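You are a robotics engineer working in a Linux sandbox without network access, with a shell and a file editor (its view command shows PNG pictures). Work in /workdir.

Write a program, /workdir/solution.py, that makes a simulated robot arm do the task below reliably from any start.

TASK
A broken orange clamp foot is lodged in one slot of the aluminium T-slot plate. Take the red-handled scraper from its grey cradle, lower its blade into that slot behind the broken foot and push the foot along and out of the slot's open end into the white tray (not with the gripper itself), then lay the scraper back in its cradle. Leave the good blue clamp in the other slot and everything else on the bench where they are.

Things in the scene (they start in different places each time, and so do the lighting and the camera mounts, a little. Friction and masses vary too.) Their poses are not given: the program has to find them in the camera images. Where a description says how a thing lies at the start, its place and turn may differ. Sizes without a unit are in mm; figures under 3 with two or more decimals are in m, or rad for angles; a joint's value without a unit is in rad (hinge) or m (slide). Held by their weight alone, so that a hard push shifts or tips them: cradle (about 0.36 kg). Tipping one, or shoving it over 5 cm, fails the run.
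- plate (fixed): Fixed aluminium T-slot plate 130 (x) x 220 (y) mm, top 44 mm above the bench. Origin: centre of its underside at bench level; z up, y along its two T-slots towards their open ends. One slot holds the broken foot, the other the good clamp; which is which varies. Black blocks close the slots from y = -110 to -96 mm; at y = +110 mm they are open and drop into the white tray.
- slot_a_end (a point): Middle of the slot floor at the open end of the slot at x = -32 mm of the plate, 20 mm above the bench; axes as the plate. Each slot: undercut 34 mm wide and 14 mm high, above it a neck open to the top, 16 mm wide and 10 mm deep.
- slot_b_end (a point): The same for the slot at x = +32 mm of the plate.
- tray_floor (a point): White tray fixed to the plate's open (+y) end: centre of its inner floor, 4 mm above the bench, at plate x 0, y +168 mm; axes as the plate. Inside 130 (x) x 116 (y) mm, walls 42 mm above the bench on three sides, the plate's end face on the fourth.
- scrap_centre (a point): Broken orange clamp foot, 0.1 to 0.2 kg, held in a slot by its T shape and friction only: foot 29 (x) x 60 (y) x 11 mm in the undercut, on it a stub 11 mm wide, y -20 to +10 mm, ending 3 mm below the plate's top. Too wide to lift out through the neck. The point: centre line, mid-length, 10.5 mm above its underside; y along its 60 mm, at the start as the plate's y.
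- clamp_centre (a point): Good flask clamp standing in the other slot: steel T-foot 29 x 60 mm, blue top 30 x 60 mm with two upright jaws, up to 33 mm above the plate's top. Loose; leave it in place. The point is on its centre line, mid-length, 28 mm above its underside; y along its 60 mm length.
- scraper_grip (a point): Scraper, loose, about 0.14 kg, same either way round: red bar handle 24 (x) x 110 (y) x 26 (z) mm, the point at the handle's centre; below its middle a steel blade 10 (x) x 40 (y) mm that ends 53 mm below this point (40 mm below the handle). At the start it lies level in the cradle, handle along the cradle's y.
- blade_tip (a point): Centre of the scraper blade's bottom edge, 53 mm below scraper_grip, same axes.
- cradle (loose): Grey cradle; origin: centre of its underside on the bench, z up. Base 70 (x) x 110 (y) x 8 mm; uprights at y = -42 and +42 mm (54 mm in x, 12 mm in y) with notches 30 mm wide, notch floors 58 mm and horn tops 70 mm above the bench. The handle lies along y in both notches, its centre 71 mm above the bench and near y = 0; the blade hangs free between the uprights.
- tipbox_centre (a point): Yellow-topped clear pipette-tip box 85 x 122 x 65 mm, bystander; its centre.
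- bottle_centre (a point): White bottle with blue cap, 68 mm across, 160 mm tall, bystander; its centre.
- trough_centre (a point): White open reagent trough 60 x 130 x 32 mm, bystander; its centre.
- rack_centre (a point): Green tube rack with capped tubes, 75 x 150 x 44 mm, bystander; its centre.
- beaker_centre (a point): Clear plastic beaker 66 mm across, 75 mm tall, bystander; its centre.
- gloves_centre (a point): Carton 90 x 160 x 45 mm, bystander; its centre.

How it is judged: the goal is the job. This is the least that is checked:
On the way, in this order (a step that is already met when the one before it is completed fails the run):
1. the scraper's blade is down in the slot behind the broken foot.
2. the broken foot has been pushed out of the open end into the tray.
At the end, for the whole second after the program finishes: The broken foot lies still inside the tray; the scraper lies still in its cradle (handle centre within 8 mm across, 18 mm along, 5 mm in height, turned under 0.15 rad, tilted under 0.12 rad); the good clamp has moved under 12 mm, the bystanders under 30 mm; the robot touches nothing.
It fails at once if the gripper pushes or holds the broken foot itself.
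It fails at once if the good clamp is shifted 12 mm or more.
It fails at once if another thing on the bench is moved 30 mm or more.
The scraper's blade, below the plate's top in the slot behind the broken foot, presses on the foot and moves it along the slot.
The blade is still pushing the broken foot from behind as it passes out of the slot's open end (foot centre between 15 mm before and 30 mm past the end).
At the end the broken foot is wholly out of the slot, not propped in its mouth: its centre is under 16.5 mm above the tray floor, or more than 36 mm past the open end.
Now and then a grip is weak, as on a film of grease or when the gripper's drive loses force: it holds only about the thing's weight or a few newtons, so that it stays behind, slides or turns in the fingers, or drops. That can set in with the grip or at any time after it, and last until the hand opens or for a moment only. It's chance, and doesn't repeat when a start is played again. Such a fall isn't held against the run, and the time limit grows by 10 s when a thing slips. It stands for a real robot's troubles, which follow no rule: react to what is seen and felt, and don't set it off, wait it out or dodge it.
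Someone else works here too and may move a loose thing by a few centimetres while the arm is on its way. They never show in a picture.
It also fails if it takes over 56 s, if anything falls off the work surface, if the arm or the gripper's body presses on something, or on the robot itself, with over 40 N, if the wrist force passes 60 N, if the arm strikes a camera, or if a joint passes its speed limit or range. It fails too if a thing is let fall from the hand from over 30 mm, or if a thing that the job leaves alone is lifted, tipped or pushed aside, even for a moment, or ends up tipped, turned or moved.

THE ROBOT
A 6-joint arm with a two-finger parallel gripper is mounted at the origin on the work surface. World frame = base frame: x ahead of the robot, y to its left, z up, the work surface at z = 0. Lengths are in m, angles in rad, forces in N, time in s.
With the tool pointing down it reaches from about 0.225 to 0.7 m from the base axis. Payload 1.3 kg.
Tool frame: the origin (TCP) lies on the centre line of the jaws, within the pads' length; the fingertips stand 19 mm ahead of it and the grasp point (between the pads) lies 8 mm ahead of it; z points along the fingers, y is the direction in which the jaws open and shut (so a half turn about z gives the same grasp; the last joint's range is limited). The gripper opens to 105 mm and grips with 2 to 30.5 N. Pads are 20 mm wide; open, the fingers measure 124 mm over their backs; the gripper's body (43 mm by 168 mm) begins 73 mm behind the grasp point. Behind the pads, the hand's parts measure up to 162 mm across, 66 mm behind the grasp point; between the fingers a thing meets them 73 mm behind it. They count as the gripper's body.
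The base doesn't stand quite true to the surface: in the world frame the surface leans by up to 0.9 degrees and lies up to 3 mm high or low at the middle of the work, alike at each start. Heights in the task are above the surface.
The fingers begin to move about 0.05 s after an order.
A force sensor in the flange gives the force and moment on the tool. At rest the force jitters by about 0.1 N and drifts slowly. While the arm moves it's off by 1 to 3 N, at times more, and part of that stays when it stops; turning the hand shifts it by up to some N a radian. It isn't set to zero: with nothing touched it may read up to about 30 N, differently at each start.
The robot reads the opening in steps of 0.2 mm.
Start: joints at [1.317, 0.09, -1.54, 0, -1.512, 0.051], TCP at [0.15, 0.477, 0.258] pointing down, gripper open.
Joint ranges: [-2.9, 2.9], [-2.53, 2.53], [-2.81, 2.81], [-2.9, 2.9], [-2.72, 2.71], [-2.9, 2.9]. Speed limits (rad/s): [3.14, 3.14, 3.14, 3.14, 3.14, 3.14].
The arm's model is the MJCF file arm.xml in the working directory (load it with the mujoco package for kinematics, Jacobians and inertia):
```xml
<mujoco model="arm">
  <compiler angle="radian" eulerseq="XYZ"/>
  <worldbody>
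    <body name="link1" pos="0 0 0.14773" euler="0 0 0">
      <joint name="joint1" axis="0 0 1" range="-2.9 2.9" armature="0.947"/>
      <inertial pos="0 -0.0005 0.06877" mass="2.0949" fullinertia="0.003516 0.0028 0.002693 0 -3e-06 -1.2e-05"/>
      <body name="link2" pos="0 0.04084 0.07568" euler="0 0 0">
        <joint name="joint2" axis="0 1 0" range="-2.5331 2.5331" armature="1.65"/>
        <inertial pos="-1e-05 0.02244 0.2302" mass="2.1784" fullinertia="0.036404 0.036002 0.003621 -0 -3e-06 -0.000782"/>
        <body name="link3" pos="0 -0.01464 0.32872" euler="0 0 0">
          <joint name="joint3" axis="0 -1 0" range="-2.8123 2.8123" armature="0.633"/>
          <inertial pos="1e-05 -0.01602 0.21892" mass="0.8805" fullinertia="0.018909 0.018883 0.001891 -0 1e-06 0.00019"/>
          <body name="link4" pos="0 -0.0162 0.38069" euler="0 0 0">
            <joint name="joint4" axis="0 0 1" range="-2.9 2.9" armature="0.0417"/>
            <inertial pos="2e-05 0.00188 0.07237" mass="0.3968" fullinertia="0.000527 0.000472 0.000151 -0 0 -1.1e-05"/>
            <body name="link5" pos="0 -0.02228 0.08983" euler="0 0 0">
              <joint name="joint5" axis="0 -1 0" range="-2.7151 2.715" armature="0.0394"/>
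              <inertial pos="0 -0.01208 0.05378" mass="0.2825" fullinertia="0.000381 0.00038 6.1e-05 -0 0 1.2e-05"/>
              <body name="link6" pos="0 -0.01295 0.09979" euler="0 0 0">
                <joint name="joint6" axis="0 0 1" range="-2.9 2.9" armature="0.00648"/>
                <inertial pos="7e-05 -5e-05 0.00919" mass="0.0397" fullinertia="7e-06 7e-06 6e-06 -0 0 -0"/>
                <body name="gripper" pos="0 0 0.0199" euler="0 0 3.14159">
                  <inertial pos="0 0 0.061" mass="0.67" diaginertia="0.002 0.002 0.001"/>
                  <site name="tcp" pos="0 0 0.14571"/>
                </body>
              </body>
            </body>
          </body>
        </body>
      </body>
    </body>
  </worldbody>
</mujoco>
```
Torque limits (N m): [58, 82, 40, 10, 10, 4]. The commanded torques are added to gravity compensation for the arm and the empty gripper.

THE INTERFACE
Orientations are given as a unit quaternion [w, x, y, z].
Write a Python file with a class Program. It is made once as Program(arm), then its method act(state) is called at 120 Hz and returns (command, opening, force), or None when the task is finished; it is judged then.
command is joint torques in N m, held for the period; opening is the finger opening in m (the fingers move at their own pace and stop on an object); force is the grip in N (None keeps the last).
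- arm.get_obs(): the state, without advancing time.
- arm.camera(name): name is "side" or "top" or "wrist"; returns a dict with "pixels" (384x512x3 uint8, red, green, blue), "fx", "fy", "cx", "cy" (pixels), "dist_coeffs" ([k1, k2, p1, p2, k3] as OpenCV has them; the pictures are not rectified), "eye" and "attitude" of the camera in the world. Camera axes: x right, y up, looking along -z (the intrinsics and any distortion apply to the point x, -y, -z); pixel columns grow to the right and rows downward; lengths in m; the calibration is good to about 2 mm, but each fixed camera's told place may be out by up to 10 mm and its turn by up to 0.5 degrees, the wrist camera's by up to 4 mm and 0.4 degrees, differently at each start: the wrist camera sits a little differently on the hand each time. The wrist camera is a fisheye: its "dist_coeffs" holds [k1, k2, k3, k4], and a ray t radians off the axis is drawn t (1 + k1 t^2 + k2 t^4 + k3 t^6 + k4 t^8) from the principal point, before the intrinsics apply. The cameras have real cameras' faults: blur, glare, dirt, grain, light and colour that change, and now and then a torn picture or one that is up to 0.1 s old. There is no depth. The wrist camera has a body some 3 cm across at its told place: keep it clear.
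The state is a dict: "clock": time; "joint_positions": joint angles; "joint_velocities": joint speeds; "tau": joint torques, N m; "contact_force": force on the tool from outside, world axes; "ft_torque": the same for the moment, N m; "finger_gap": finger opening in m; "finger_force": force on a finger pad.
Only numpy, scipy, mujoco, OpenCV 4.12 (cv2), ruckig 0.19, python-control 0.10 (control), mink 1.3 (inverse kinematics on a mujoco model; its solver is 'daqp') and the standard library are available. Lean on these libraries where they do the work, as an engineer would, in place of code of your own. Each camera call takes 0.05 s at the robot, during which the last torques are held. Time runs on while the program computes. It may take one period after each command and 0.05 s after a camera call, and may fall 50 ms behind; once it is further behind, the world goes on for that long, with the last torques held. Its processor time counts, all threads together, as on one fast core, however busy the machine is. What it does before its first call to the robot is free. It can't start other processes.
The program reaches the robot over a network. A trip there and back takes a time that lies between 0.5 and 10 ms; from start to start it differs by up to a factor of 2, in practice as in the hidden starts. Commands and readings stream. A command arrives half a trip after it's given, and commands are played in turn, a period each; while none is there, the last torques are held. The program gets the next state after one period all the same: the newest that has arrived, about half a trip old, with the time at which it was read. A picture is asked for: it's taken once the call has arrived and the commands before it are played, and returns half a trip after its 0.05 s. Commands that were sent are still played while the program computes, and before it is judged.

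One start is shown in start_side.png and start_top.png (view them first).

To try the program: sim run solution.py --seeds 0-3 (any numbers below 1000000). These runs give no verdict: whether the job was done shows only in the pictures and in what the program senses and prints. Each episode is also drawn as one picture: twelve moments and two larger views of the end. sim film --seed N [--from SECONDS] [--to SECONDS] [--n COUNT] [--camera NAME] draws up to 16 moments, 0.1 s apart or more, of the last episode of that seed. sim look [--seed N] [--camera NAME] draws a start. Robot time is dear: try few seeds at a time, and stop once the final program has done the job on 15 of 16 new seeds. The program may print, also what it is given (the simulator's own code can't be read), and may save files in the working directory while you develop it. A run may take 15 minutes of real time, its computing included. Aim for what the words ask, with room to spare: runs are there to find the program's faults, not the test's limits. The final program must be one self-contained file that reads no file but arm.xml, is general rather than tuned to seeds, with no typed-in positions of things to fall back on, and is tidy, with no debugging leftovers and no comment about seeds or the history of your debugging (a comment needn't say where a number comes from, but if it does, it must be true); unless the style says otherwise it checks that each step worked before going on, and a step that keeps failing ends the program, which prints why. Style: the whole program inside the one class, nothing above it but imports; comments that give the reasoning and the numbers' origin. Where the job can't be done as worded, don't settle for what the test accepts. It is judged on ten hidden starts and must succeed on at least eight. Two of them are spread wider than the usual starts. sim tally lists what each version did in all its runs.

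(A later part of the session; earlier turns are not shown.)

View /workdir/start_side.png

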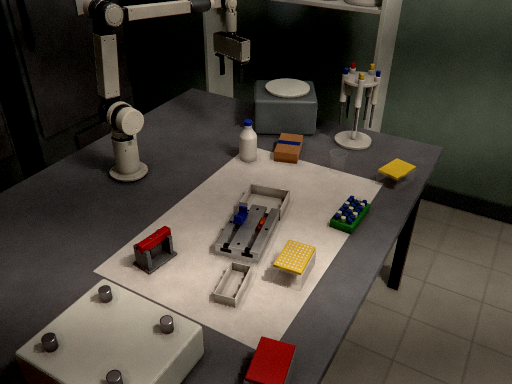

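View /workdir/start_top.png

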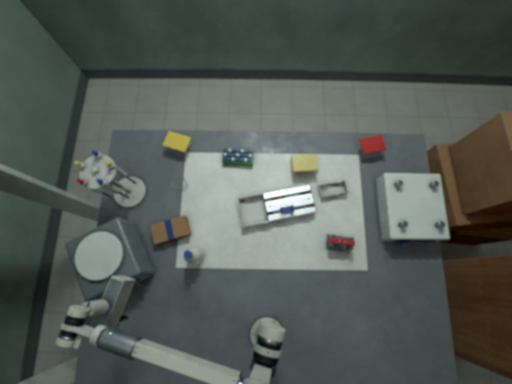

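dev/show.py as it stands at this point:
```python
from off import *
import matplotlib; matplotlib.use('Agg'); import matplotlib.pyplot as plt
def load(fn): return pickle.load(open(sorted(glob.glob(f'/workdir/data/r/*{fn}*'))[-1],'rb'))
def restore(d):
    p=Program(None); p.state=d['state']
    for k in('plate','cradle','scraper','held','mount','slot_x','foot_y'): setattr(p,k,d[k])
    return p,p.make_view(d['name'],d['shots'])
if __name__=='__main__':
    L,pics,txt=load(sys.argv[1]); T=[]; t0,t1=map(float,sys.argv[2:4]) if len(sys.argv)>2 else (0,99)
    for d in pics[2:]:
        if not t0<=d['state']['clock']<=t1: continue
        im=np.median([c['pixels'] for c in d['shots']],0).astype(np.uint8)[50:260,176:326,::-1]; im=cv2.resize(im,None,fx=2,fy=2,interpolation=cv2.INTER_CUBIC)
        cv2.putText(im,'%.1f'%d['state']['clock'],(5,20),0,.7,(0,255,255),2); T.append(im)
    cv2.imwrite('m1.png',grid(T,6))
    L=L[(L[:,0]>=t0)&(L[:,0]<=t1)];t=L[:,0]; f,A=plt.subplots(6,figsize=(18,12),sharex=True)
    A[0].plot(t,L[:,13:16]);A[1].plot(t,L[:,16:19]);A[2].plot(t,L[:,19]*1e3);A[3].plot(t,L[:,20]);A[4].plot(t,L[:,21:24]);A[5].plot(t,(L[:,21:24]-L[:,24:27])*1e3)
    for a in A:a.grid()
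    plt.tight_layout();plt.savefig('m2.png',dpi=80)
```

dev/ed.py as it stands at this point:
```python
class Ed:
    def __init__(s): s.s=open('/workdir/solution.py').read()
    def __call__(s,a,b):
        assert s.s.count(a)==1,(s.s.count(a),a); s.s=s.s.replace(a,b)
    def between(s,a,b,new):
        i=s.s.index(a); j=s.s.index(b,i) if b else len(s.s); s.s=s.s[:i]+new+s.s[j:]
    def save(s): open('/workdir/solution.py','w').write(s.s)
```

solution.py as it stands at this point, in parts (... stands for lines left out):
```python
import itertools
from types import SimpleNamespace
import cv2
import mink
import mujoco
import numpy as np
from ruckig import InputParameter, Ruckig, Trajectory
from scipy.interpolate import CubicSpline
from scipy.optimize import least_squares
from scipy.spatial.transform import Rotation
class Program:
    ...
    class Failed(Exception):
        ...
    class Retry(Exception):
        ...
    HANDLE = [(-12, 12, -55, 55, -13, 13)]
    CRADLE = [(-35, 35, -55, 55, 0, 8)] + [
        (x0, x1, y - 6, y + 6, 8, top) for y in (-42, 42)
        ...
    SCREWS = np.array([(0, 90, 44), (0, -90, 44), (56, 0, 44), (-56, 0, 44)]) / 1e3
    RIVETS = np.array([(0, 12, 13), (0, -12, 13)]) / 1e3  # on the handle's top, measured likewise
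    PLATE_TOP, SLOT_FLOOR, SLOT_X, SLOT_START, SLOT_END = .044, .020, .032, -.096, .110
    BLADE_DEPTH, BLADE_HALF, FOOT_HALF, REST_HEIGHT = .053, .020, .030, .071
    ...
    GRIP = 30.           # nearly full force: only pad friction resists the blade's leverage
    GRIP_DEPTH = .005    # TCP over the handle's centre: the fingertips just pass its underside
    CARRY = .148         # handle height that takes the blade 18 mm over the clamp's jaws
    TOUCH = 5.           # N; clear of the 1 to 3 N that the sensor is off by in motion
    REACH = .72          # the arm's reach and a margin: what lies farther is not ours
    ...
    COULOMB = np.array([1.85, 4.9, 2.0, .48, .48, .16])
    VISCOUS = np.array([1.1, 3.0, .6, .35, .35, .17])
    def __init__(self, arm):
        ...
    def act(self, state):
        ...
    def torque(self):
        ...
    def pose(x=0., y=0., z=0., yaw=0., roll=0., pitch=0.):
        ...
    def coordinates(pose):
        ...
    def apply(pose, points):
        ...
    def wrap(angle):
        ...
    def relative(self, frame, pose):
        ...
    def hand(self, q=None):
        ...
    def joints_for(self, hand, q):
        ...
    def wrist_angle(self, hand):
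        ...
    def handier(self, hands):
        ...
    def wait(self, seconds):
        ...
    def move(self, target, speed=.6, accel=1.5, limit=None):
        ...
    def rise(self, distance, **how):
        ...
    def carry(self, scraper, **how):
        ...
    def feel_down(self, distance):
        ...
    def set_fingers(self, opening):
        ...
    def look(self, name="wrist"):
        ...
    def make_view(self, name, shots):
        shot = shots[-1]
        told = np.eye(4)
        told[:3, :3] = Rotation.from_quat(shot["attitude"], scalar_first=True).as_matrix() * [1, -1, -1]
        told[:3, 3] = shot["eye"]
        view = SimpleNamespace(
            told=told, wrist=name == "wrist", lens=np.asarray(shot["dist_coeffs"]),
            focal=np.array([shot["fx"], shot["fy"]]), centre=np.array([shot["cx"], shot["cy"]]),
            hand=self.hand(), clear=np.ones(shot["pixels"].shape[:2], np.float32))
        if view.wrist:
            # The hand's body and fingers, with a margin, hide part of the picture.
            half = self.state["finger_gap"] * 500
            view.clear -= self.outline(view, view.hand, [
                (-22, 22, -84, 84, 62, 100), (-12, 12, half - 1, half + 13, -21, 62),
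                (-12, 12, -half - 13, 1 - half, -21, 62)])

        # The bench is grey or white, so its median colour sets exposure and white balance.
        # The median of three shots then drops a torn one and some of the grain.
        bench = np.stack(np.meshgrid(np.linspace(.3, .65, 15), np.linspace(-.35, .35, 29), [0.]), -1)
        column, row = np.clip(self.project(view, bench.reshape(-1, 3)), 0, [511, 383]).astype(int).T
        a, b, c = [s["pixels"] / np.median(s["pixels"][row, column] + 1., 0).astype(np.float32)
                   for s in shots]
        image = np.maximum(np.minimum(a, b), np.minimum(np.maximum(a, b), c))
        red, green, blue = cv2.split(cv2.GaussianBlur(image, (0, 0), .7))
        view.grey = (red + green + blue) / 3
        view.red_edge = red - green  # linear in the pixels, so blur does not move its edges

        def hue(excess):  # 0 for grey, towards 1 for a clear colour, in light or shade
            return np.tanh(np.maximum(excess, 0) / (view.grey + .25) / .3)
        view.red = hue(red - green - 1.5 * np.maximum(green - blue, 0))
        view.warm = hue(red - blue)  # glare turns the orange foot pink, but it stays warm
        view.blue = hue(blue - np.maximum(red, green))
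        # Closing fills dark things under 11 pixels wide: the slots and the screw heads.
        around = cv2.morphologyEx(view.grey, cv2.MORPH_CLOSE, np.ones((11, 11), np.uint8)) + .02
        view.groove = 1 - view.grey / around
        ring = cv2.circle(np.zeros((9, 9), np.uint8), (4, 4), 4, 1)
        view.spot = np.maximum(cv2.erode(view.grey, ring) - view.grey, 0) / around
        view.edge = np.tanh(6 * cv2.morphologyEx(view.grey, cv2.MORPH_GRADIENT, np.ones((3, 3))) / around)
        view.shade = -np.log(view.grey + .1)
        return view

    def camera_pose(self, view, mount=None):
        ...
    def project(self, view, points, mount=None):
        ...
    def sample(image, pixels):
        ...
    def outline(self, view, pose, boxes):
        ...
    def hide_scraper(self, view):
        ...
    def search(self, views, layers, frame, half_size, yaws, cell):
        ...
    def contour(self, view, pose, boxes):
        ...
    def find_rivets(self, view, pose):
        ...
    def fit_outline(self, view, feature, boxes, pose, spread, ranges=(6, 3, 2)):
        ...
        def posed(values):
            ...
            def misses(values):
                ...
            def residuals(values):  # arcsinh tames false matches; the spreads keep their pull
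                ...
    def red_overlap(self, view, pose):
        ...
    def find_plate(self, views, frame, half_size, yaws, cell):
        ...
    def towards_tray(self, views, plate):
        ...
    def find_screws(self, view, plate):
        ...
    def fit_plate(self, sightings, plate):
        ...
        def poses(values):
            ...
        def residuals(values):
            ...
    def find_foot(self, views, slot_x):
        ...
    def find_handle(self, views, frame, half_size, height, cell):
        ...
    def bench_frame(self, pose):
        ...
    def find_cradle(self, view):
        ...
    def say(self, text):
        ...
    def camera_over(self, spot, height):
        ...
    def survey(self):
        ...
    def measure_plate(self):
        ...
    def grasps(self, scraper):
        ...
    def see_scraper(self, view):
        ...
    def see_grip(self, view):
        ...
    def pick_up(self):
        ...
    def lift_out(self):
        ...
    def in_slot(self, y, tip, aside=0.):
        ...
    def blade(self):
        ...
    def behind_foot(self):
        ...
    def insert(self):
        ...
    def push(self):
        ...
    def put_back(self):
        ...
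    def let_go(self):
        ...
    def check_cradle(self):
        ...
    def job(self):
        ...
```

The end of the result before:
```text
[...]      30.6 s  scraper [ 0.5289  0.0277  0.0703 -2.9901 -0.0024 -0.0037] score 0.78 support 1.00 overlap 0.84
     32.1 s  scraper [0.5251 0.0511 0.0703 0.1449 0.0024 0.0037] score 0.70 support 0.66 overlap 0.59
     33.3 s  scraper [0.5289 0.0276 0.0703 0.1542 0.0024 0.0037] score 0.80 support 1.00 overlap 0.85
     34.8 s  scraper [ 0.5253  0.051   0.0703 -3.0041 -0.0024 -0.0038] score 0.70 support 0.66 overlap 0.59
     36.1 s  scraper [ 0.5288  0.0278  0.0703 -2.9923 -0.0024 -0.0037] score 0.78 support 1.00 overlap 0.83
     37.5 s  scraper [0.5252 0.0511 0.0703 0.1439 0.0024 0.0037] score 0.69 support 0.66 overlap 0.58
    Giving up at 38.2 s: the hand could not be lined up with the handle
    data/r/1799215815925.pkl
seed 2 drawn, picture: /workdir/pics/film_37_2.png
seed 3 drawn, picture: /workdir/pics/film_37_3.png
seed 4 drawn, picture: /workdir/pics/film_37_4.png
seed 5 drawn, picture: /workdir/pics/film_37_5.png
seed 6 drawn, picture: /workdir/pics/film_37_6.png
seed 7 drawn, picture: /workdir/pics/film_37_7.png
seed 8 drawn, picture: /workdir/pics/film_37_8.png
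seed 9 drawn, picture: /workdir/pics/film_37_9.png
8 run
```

```bash
cd /workdir; cat > dev/t3.py <<'E'
from show import *
T=[];f,A=plt.subplots(3,3,figsize=(15,12))
for k,fn in enumerate(sorted(glob.glob('data/r/*'))[1:10]):
    L,pics,txt=pickle.load(open(fn,'rb')); D=[d for d in pics if d['held'] is not None]
    for d in [D[i] for i in(0,1,2,4,5,-1)]:
        p,v=restore(d); h=v.hand@p.pose(z=-.005,yaw=-np.pi/2)
        im=draw(p,v,d['shots'],[(h,p.HANDLE,(0,255,0))],(150,256,212,262),3); cv2.putText(im,'%s %.1f'%(fn[-8:-4],d['state']['clock']),(2,14),0,.5,(0,255,255),1); T.append(im)
    d=D[5]
    for d in D[:7]:
        p,v=restore(d); im=np.median([c['pixels'] for c in d['shots']],0); h=v.hand@p.pose(z=-.005,yaw=-np.pi/2); m=p.outline(v,h,[(-10,10,-20,52,12,13)])>0
        o=cv2.dilate(p.outline(v,h,p.HANDLE),np.ones((5,5)))==0; o[:100]=0;o[220:]=0;o[:,:200]=0;o[:,300:]=0
        rg=v.red_edge; gb=(3*(v.grey)-0)  # placeholder
        wb=np.median(im[60:200,150:360].reshape(-1,3),0); r,g,b=cv2.split(im/wb)
        A.flat[k].plot((r-g)[o][::3],(g-b)[o][::3],'k.',ms=1);A.flat[k].plot((r-g)[m],(g-b)[m],'r.',ms=1); A.flat[k].set_xlim(-.2,1.2);A.flat[k].set_ylim(-.3,.6);A.flat[k].grid(True)
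plt.tight_layout();plt.savefig('m2.png',dpi=80);cv2.imwrite('m1.png',grid(T,12))
E
python dev/t3.py
```

View /workdir/m1.png

View /workdir/m2.png

```text
Traceback (most recent call last):
  File "/workdir/dev/t3.py", line 5, in <module>
    for d in [D[i] for i in(0,1,2,4,5,-1)]:
              ~^^^
IndexError: list index out of range
```

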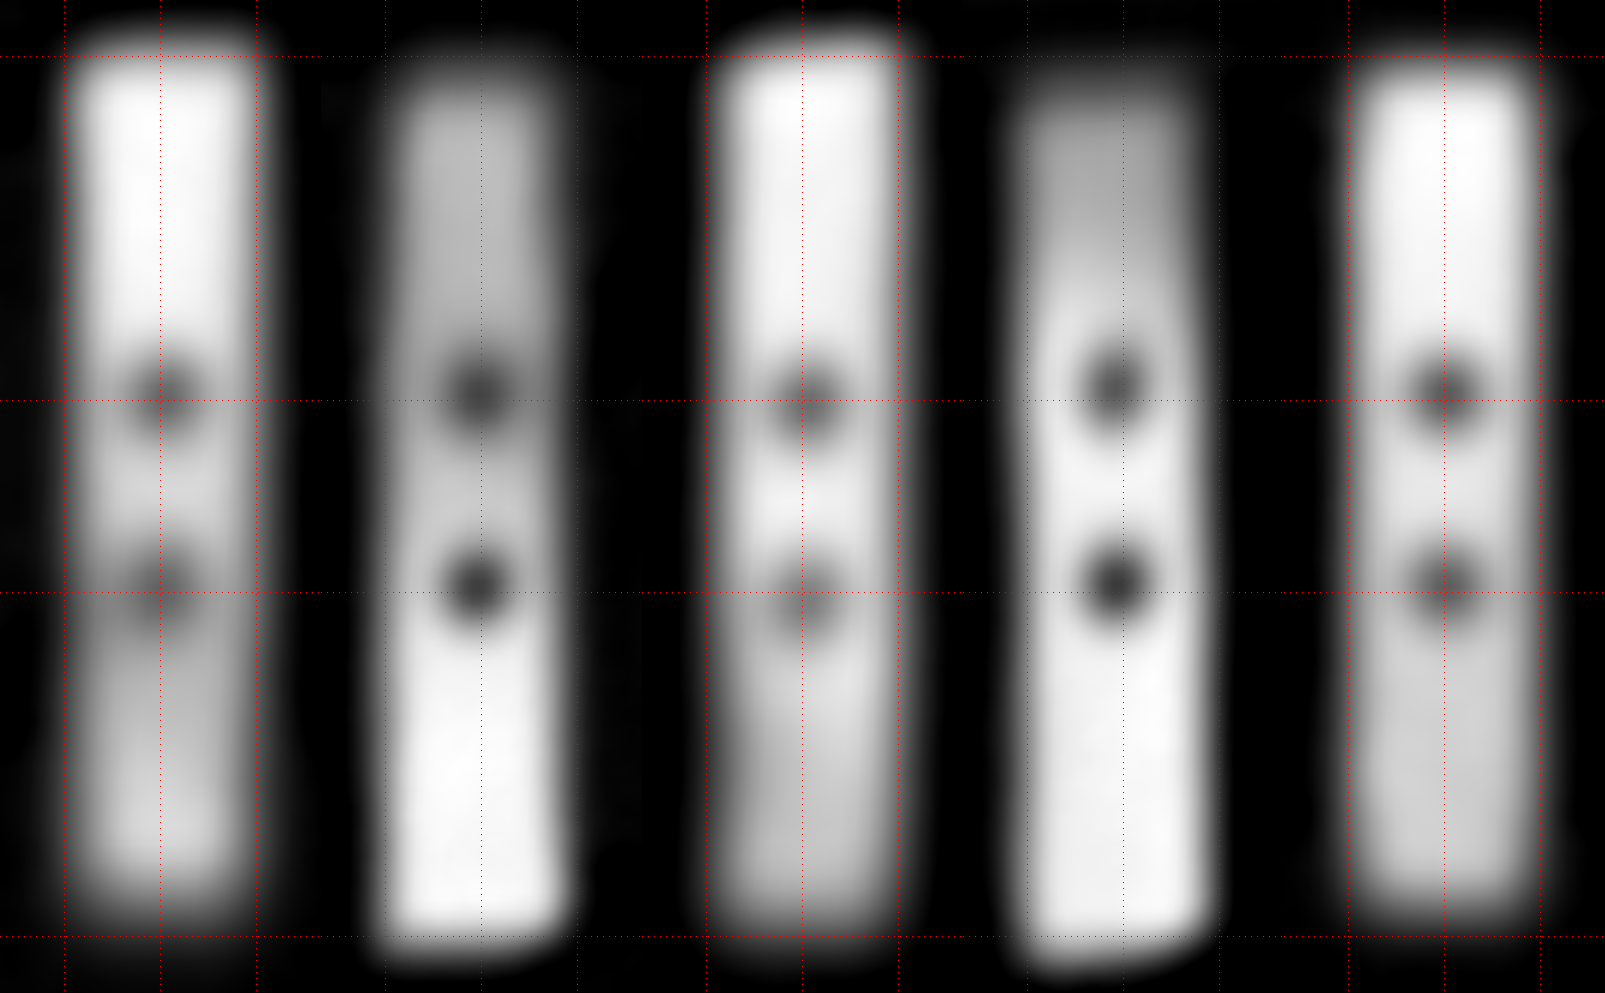

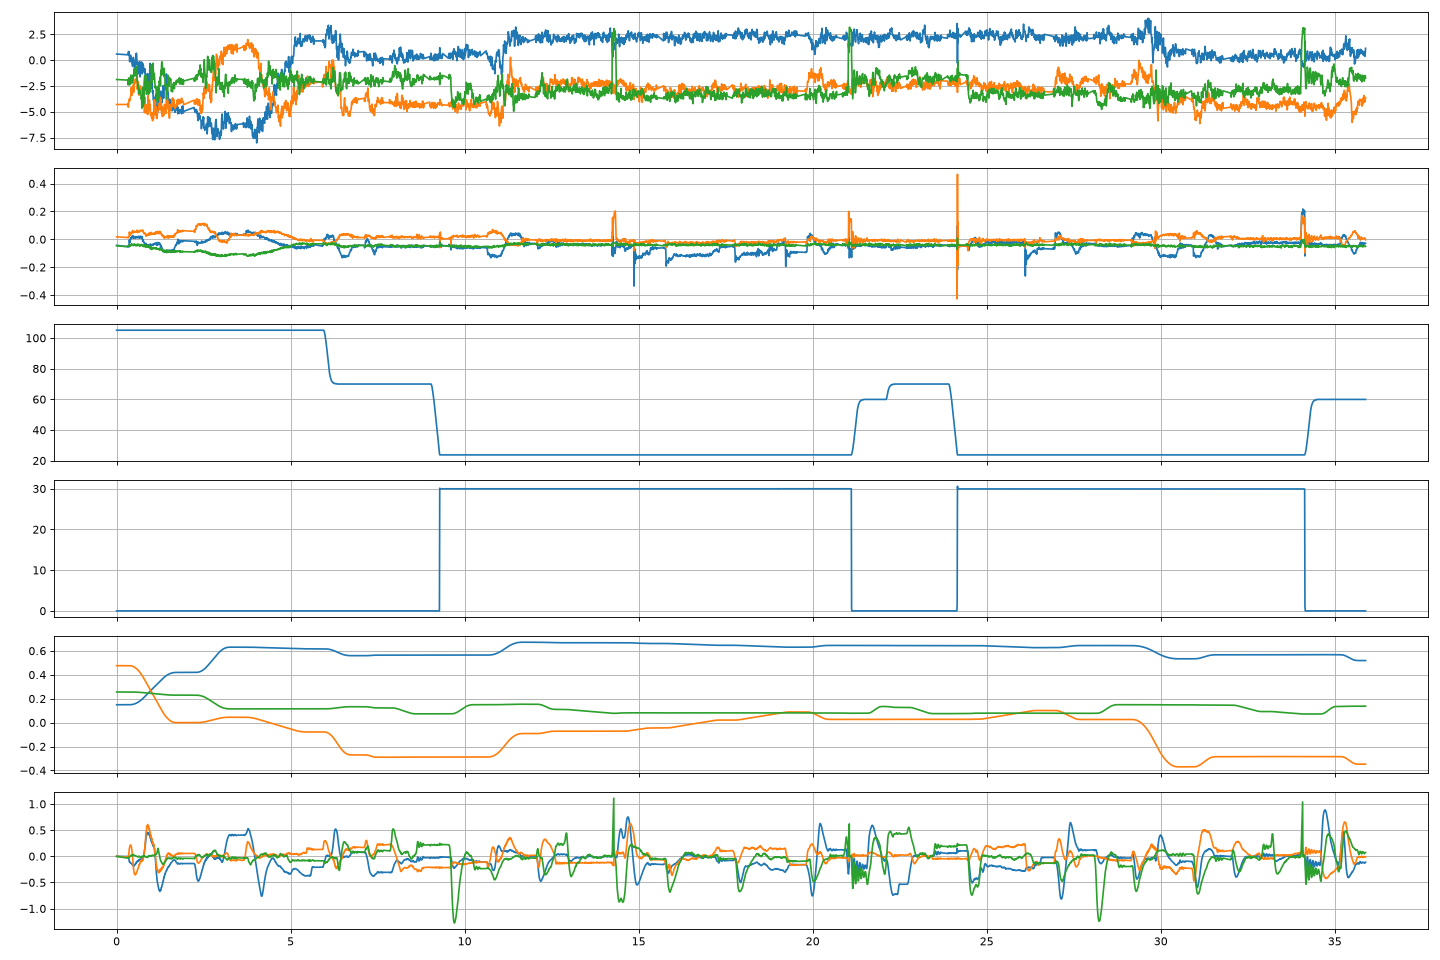

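```bash
cd /workdir; sed -i 's/D\[i\] for i in(0,1,2,4,5,-1)/D[min(i,len(D)-1)] for i in(0,1,2,4,5,99)/; /d=D\[5\]/d' dev/t3.py; python dev/t3.py
```

View /workdir/m1.png

View /workdir/m2.png

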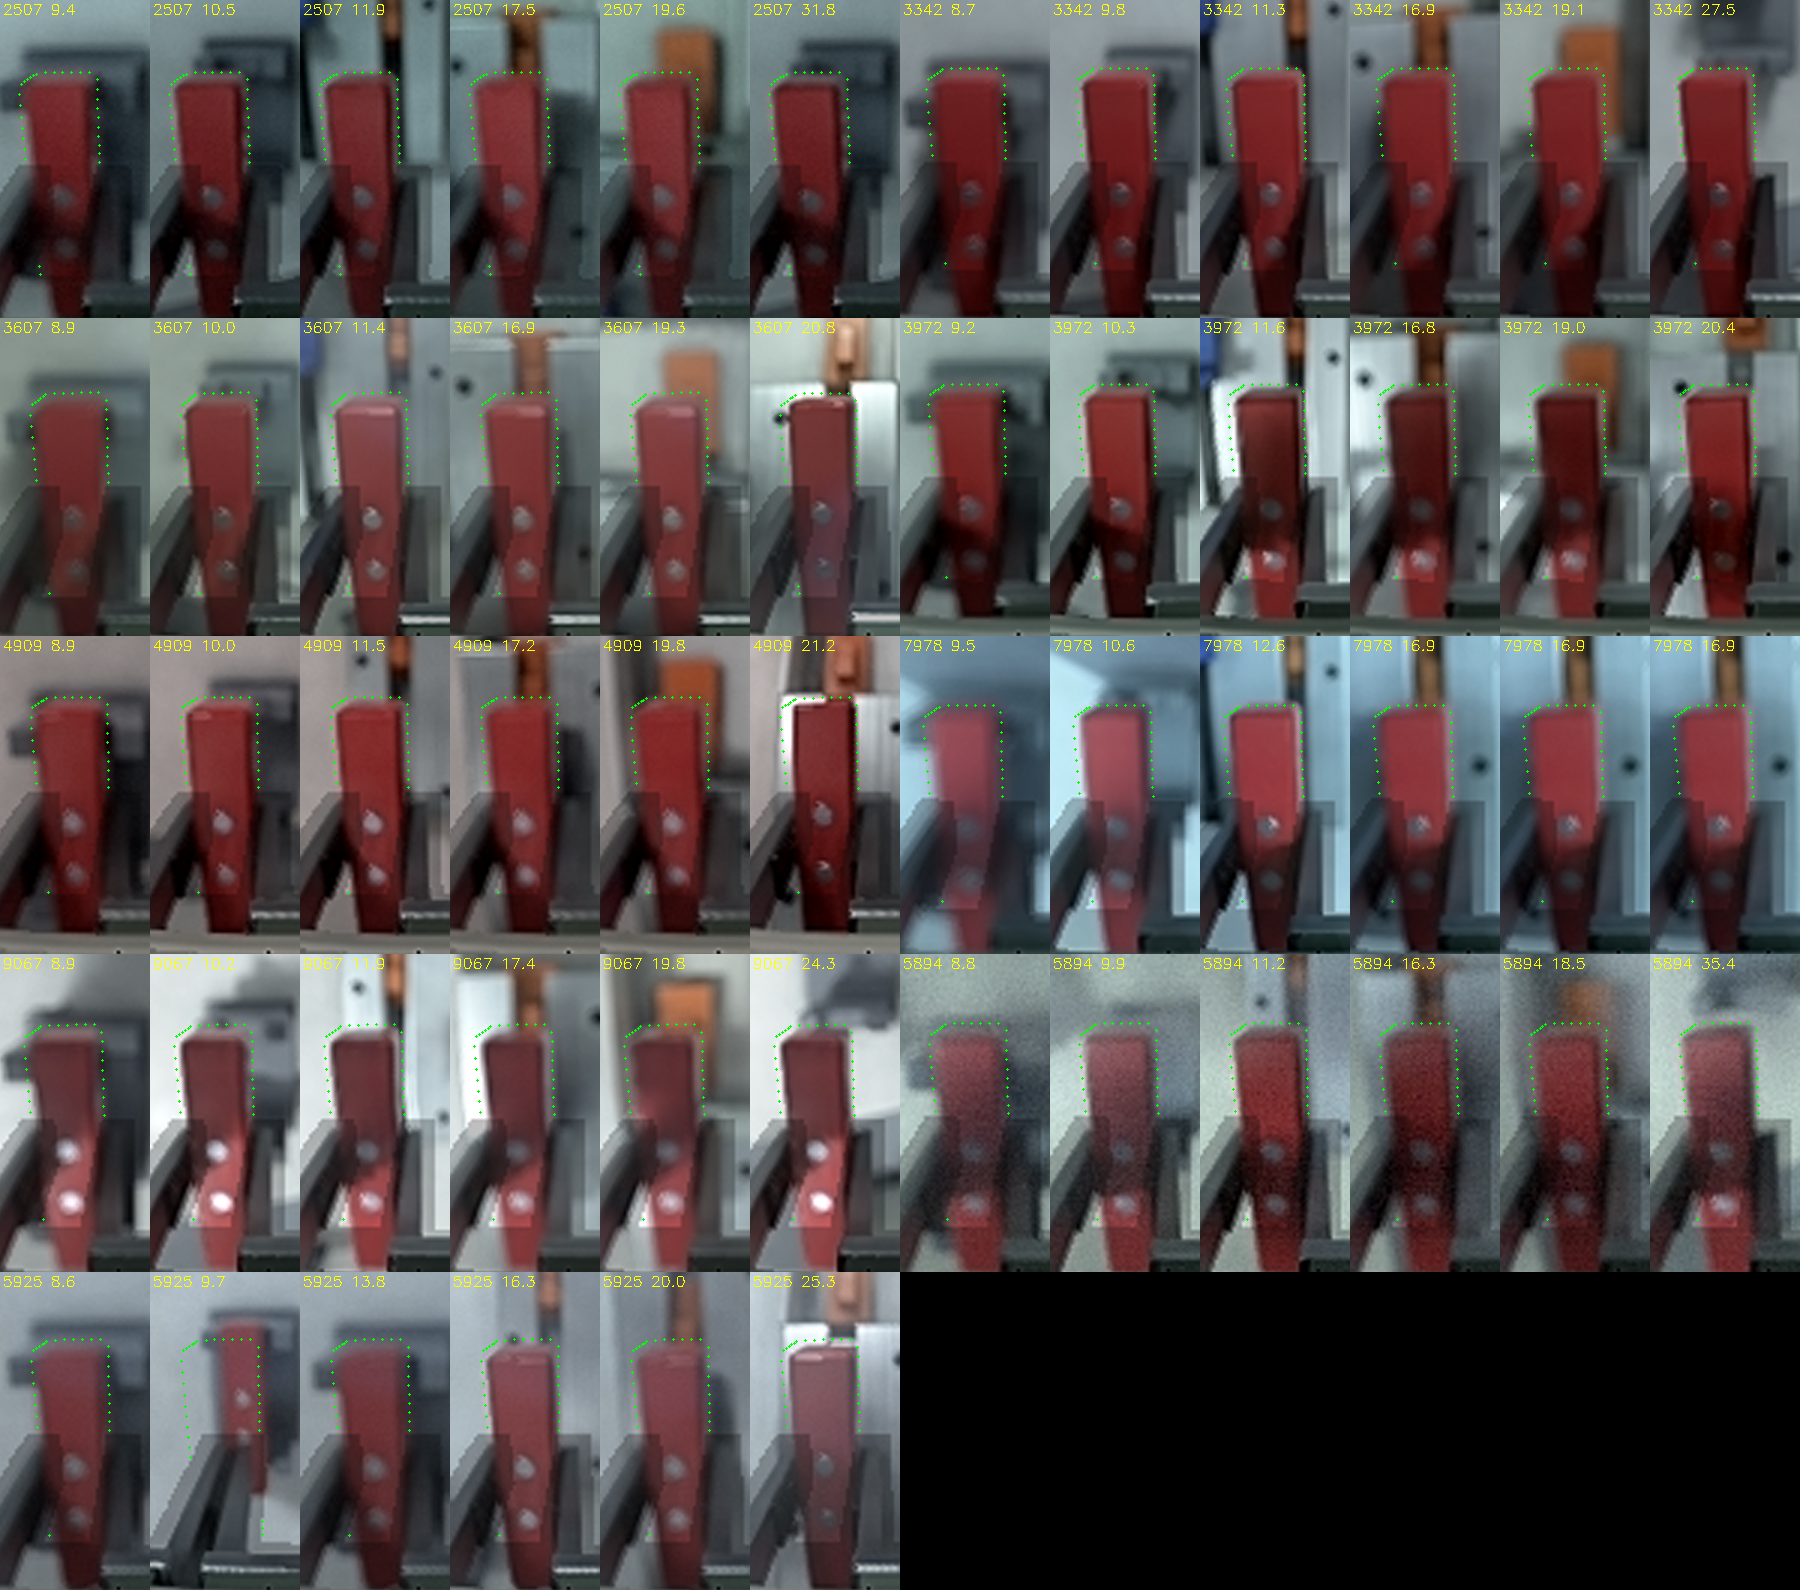

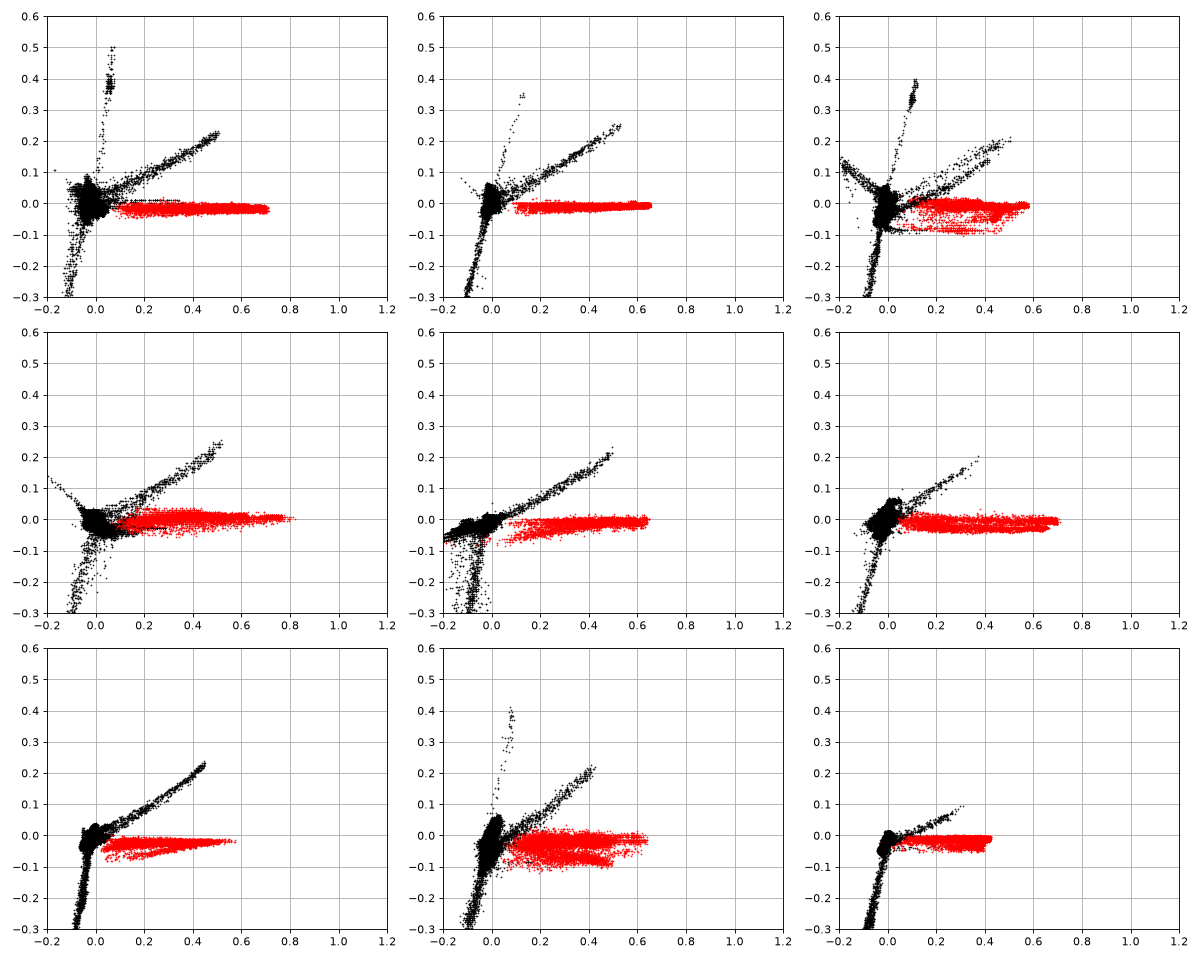

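```bash
cd /workdir; python - <<'E'
import sys; sys.path.insert(0,'dev')
from ed import Ed
R=Ed()
R("""        view.red_edge = red - green  # linear in the pixels, so blur does not move its edges
""","""        # The handle's green equals its blue; the orange foot's exceeds it by a third or more
        # of its red excess, which is how the two are told apart.
        redness = np.maximum(red - green - 3 * np.maximum(green - blue - .02, 0), 0)
        view.paint = redness / (red + .15)  # much the same in the hand's shadow as outside it
""")
R("hue(red - green - 1.5 * np.maximum(green - blue, 0))","hue(redness)")
R.s=R.s.replace('red_edge','paint')
R.save()
E
cat > dev/t4.py <<'E'
from show import *
import io,contextlib
for fn in sorted(glob.glob('data/r/*'))[int(sys.argv[1]):]:
    L,pics,txt=pickle.load(open(fn,'rb')); g=None; print(fn)
    for d in pics:
        if d['held'] is None: g=None; continue
        p,v=restore(d)
        if not .02<d['state']['finger_gap']<.028: continue
        h=p.pose(z=-.005,yaw=-np.pi/2)
        pose,sup=p.fit_outline(v,'paint',p.HANDLE,v.hand@h,[0,.006,.004,0,.1,0]); seen=np.linalg.solve(v.hand,pose)
        if g is None: g=seen; print('  ref',(p.relative(h,seen)[[1,2,4]]*1e3).round(1),'%.2f %.2f'%(sup,p.red_overlap(v,pose)),end=' | '); continue
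        c=p.relative(g,seen)[[1,2,4]]*1e3; print('%.0f,%.0f,%.0f (%.0f %.0f %d)'%(*c,sup*100,100*p.red_overlap(v,pose),len(p.find_rivets(v,pose))),end=' ')
    print()
E
python dev/t4.py 1
```

```text
data/r/1799215642507.pkl
  ref [ 0.1 -2.7 36.6] 0.92 0.94 | 0,1,-7 (74 93 2) 0,2,-41 (88 91 2) 1,3,-28 (100 94 2) 1,2,-21 (100 93 2) -0,1,-42 (96 95 2) 1,3,-19 (92 92 2)   ref [ 1.   2.8 17.5] 0.85 0.92 | -1,-1,-43 (89 94 2) 0,1,-1 (88 92 2) -0,-0,0 (80 90 2) -0,-1,26 (96 89 2) -1,-1,12 (81 91 2) 
data/r/1799215763342.pkl
  ref [ -1.6  -3.7 -18.5] 0.99 0.96 | -0,-0,1 (78 98 2) -1,-1,-41 (90 95 2) 1,2,17 (90 96 2) 0,1,13 (88 97 2) -0,1,-12 (96 97 2) 1,1,-29 (84 95 2)   ref [ 0.1  0.4 -0.5] 0.86 0.98 | -1,-1,-23 (88 97 2) 0,-0,4 (73 96 2) 
data/r/1799215763607.pkl
  ref [-1.  -1.7 -2.1] 1.00 0.95 | -0,-1,7 (96 94 2) 1,1,23 (92 81 2) 1,1,21 (85 79 2) 1,1,21 (84 80 2) 1,1,13 (70 82 2) 0,0,-102 (93 87 2) 
data/r/1799215763972.pkl
  ref [-1.8 -3.9 -9.3] 1.00 0.97 | 0,0,9 (88 93 2) 0,-0,31 (96 87 2) 1,1,42 (92 88 2) 1,1,29 (82 91 2) 0,1,30 (81 84 2) 1,2,8 (92 93 2) 
data/r/1799215764909.pkl
  ref [-0.5 -2.3 14.8] 0.97 0.96 | 0,0,-1 (100 91 2) 0,1,6 (92 87 2) 1,2,18 (92 88 2) 1,1,16 (92 91 2) 1,1,29 (80 86 2) 1,-0,-144 (90 80 2) 
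data/r/1799215797978.pkl
  ref [-0.3 -5.7 54.5] 0.96 0.97 | 1,1,-20 (86 94 2) -1,1,-128 (90 94 2) 1,2,-81 (90 96 2) 0,2,-75 (90 96 2) 
data/r/1799215799067.pkl
  ref [-0.8 -3.1  7.3] 0.73 0.83 | 1,1,9 (80 79 2) 1,1,31 (96 77 2) 0,0,19 (96 78 2) 0,0,18 (92 76 2) 1,1,31 (96 77 2) 0,0,11 (90 70 2) 0,1,21 (92 77 2) 1,1,12 (97 79 2) 
data/r/1799215805894.pkl
  ref [-1.9 -3.8 47.1] 0.84 0.87 | 0,0,-4 (100 85 2) 1,2,-22 (92 85 2) 2,3,-2 (88 86 2) 2,3,2 (92 85 2) 2,3,18 (96 90 2) 1,2,5 (96 88 2)   ref [ 0.8  0.6 64.6] 0.89 0.87 | -0,0,-15 (92 86 2) 0,-1,14 (92 83 2) -0,-0,-17 (93 84 2) 0,0,-12 (93 83 2) 
data/r/1799215815925.pkl
  ref [-1.7 -2.9 -5.2] 1.00 0.91 |   ref [-1.7 -2.7  1.9] 1.00 0.90 | 0,-0,5 (81 87 2) 0,-0,21 (88 85 2) 0,0,22 (84 77 2) 0,-0,28 (85 76 2) 1,0,31 (75 77 2) -0,-1,-10 (100 71 2)
```

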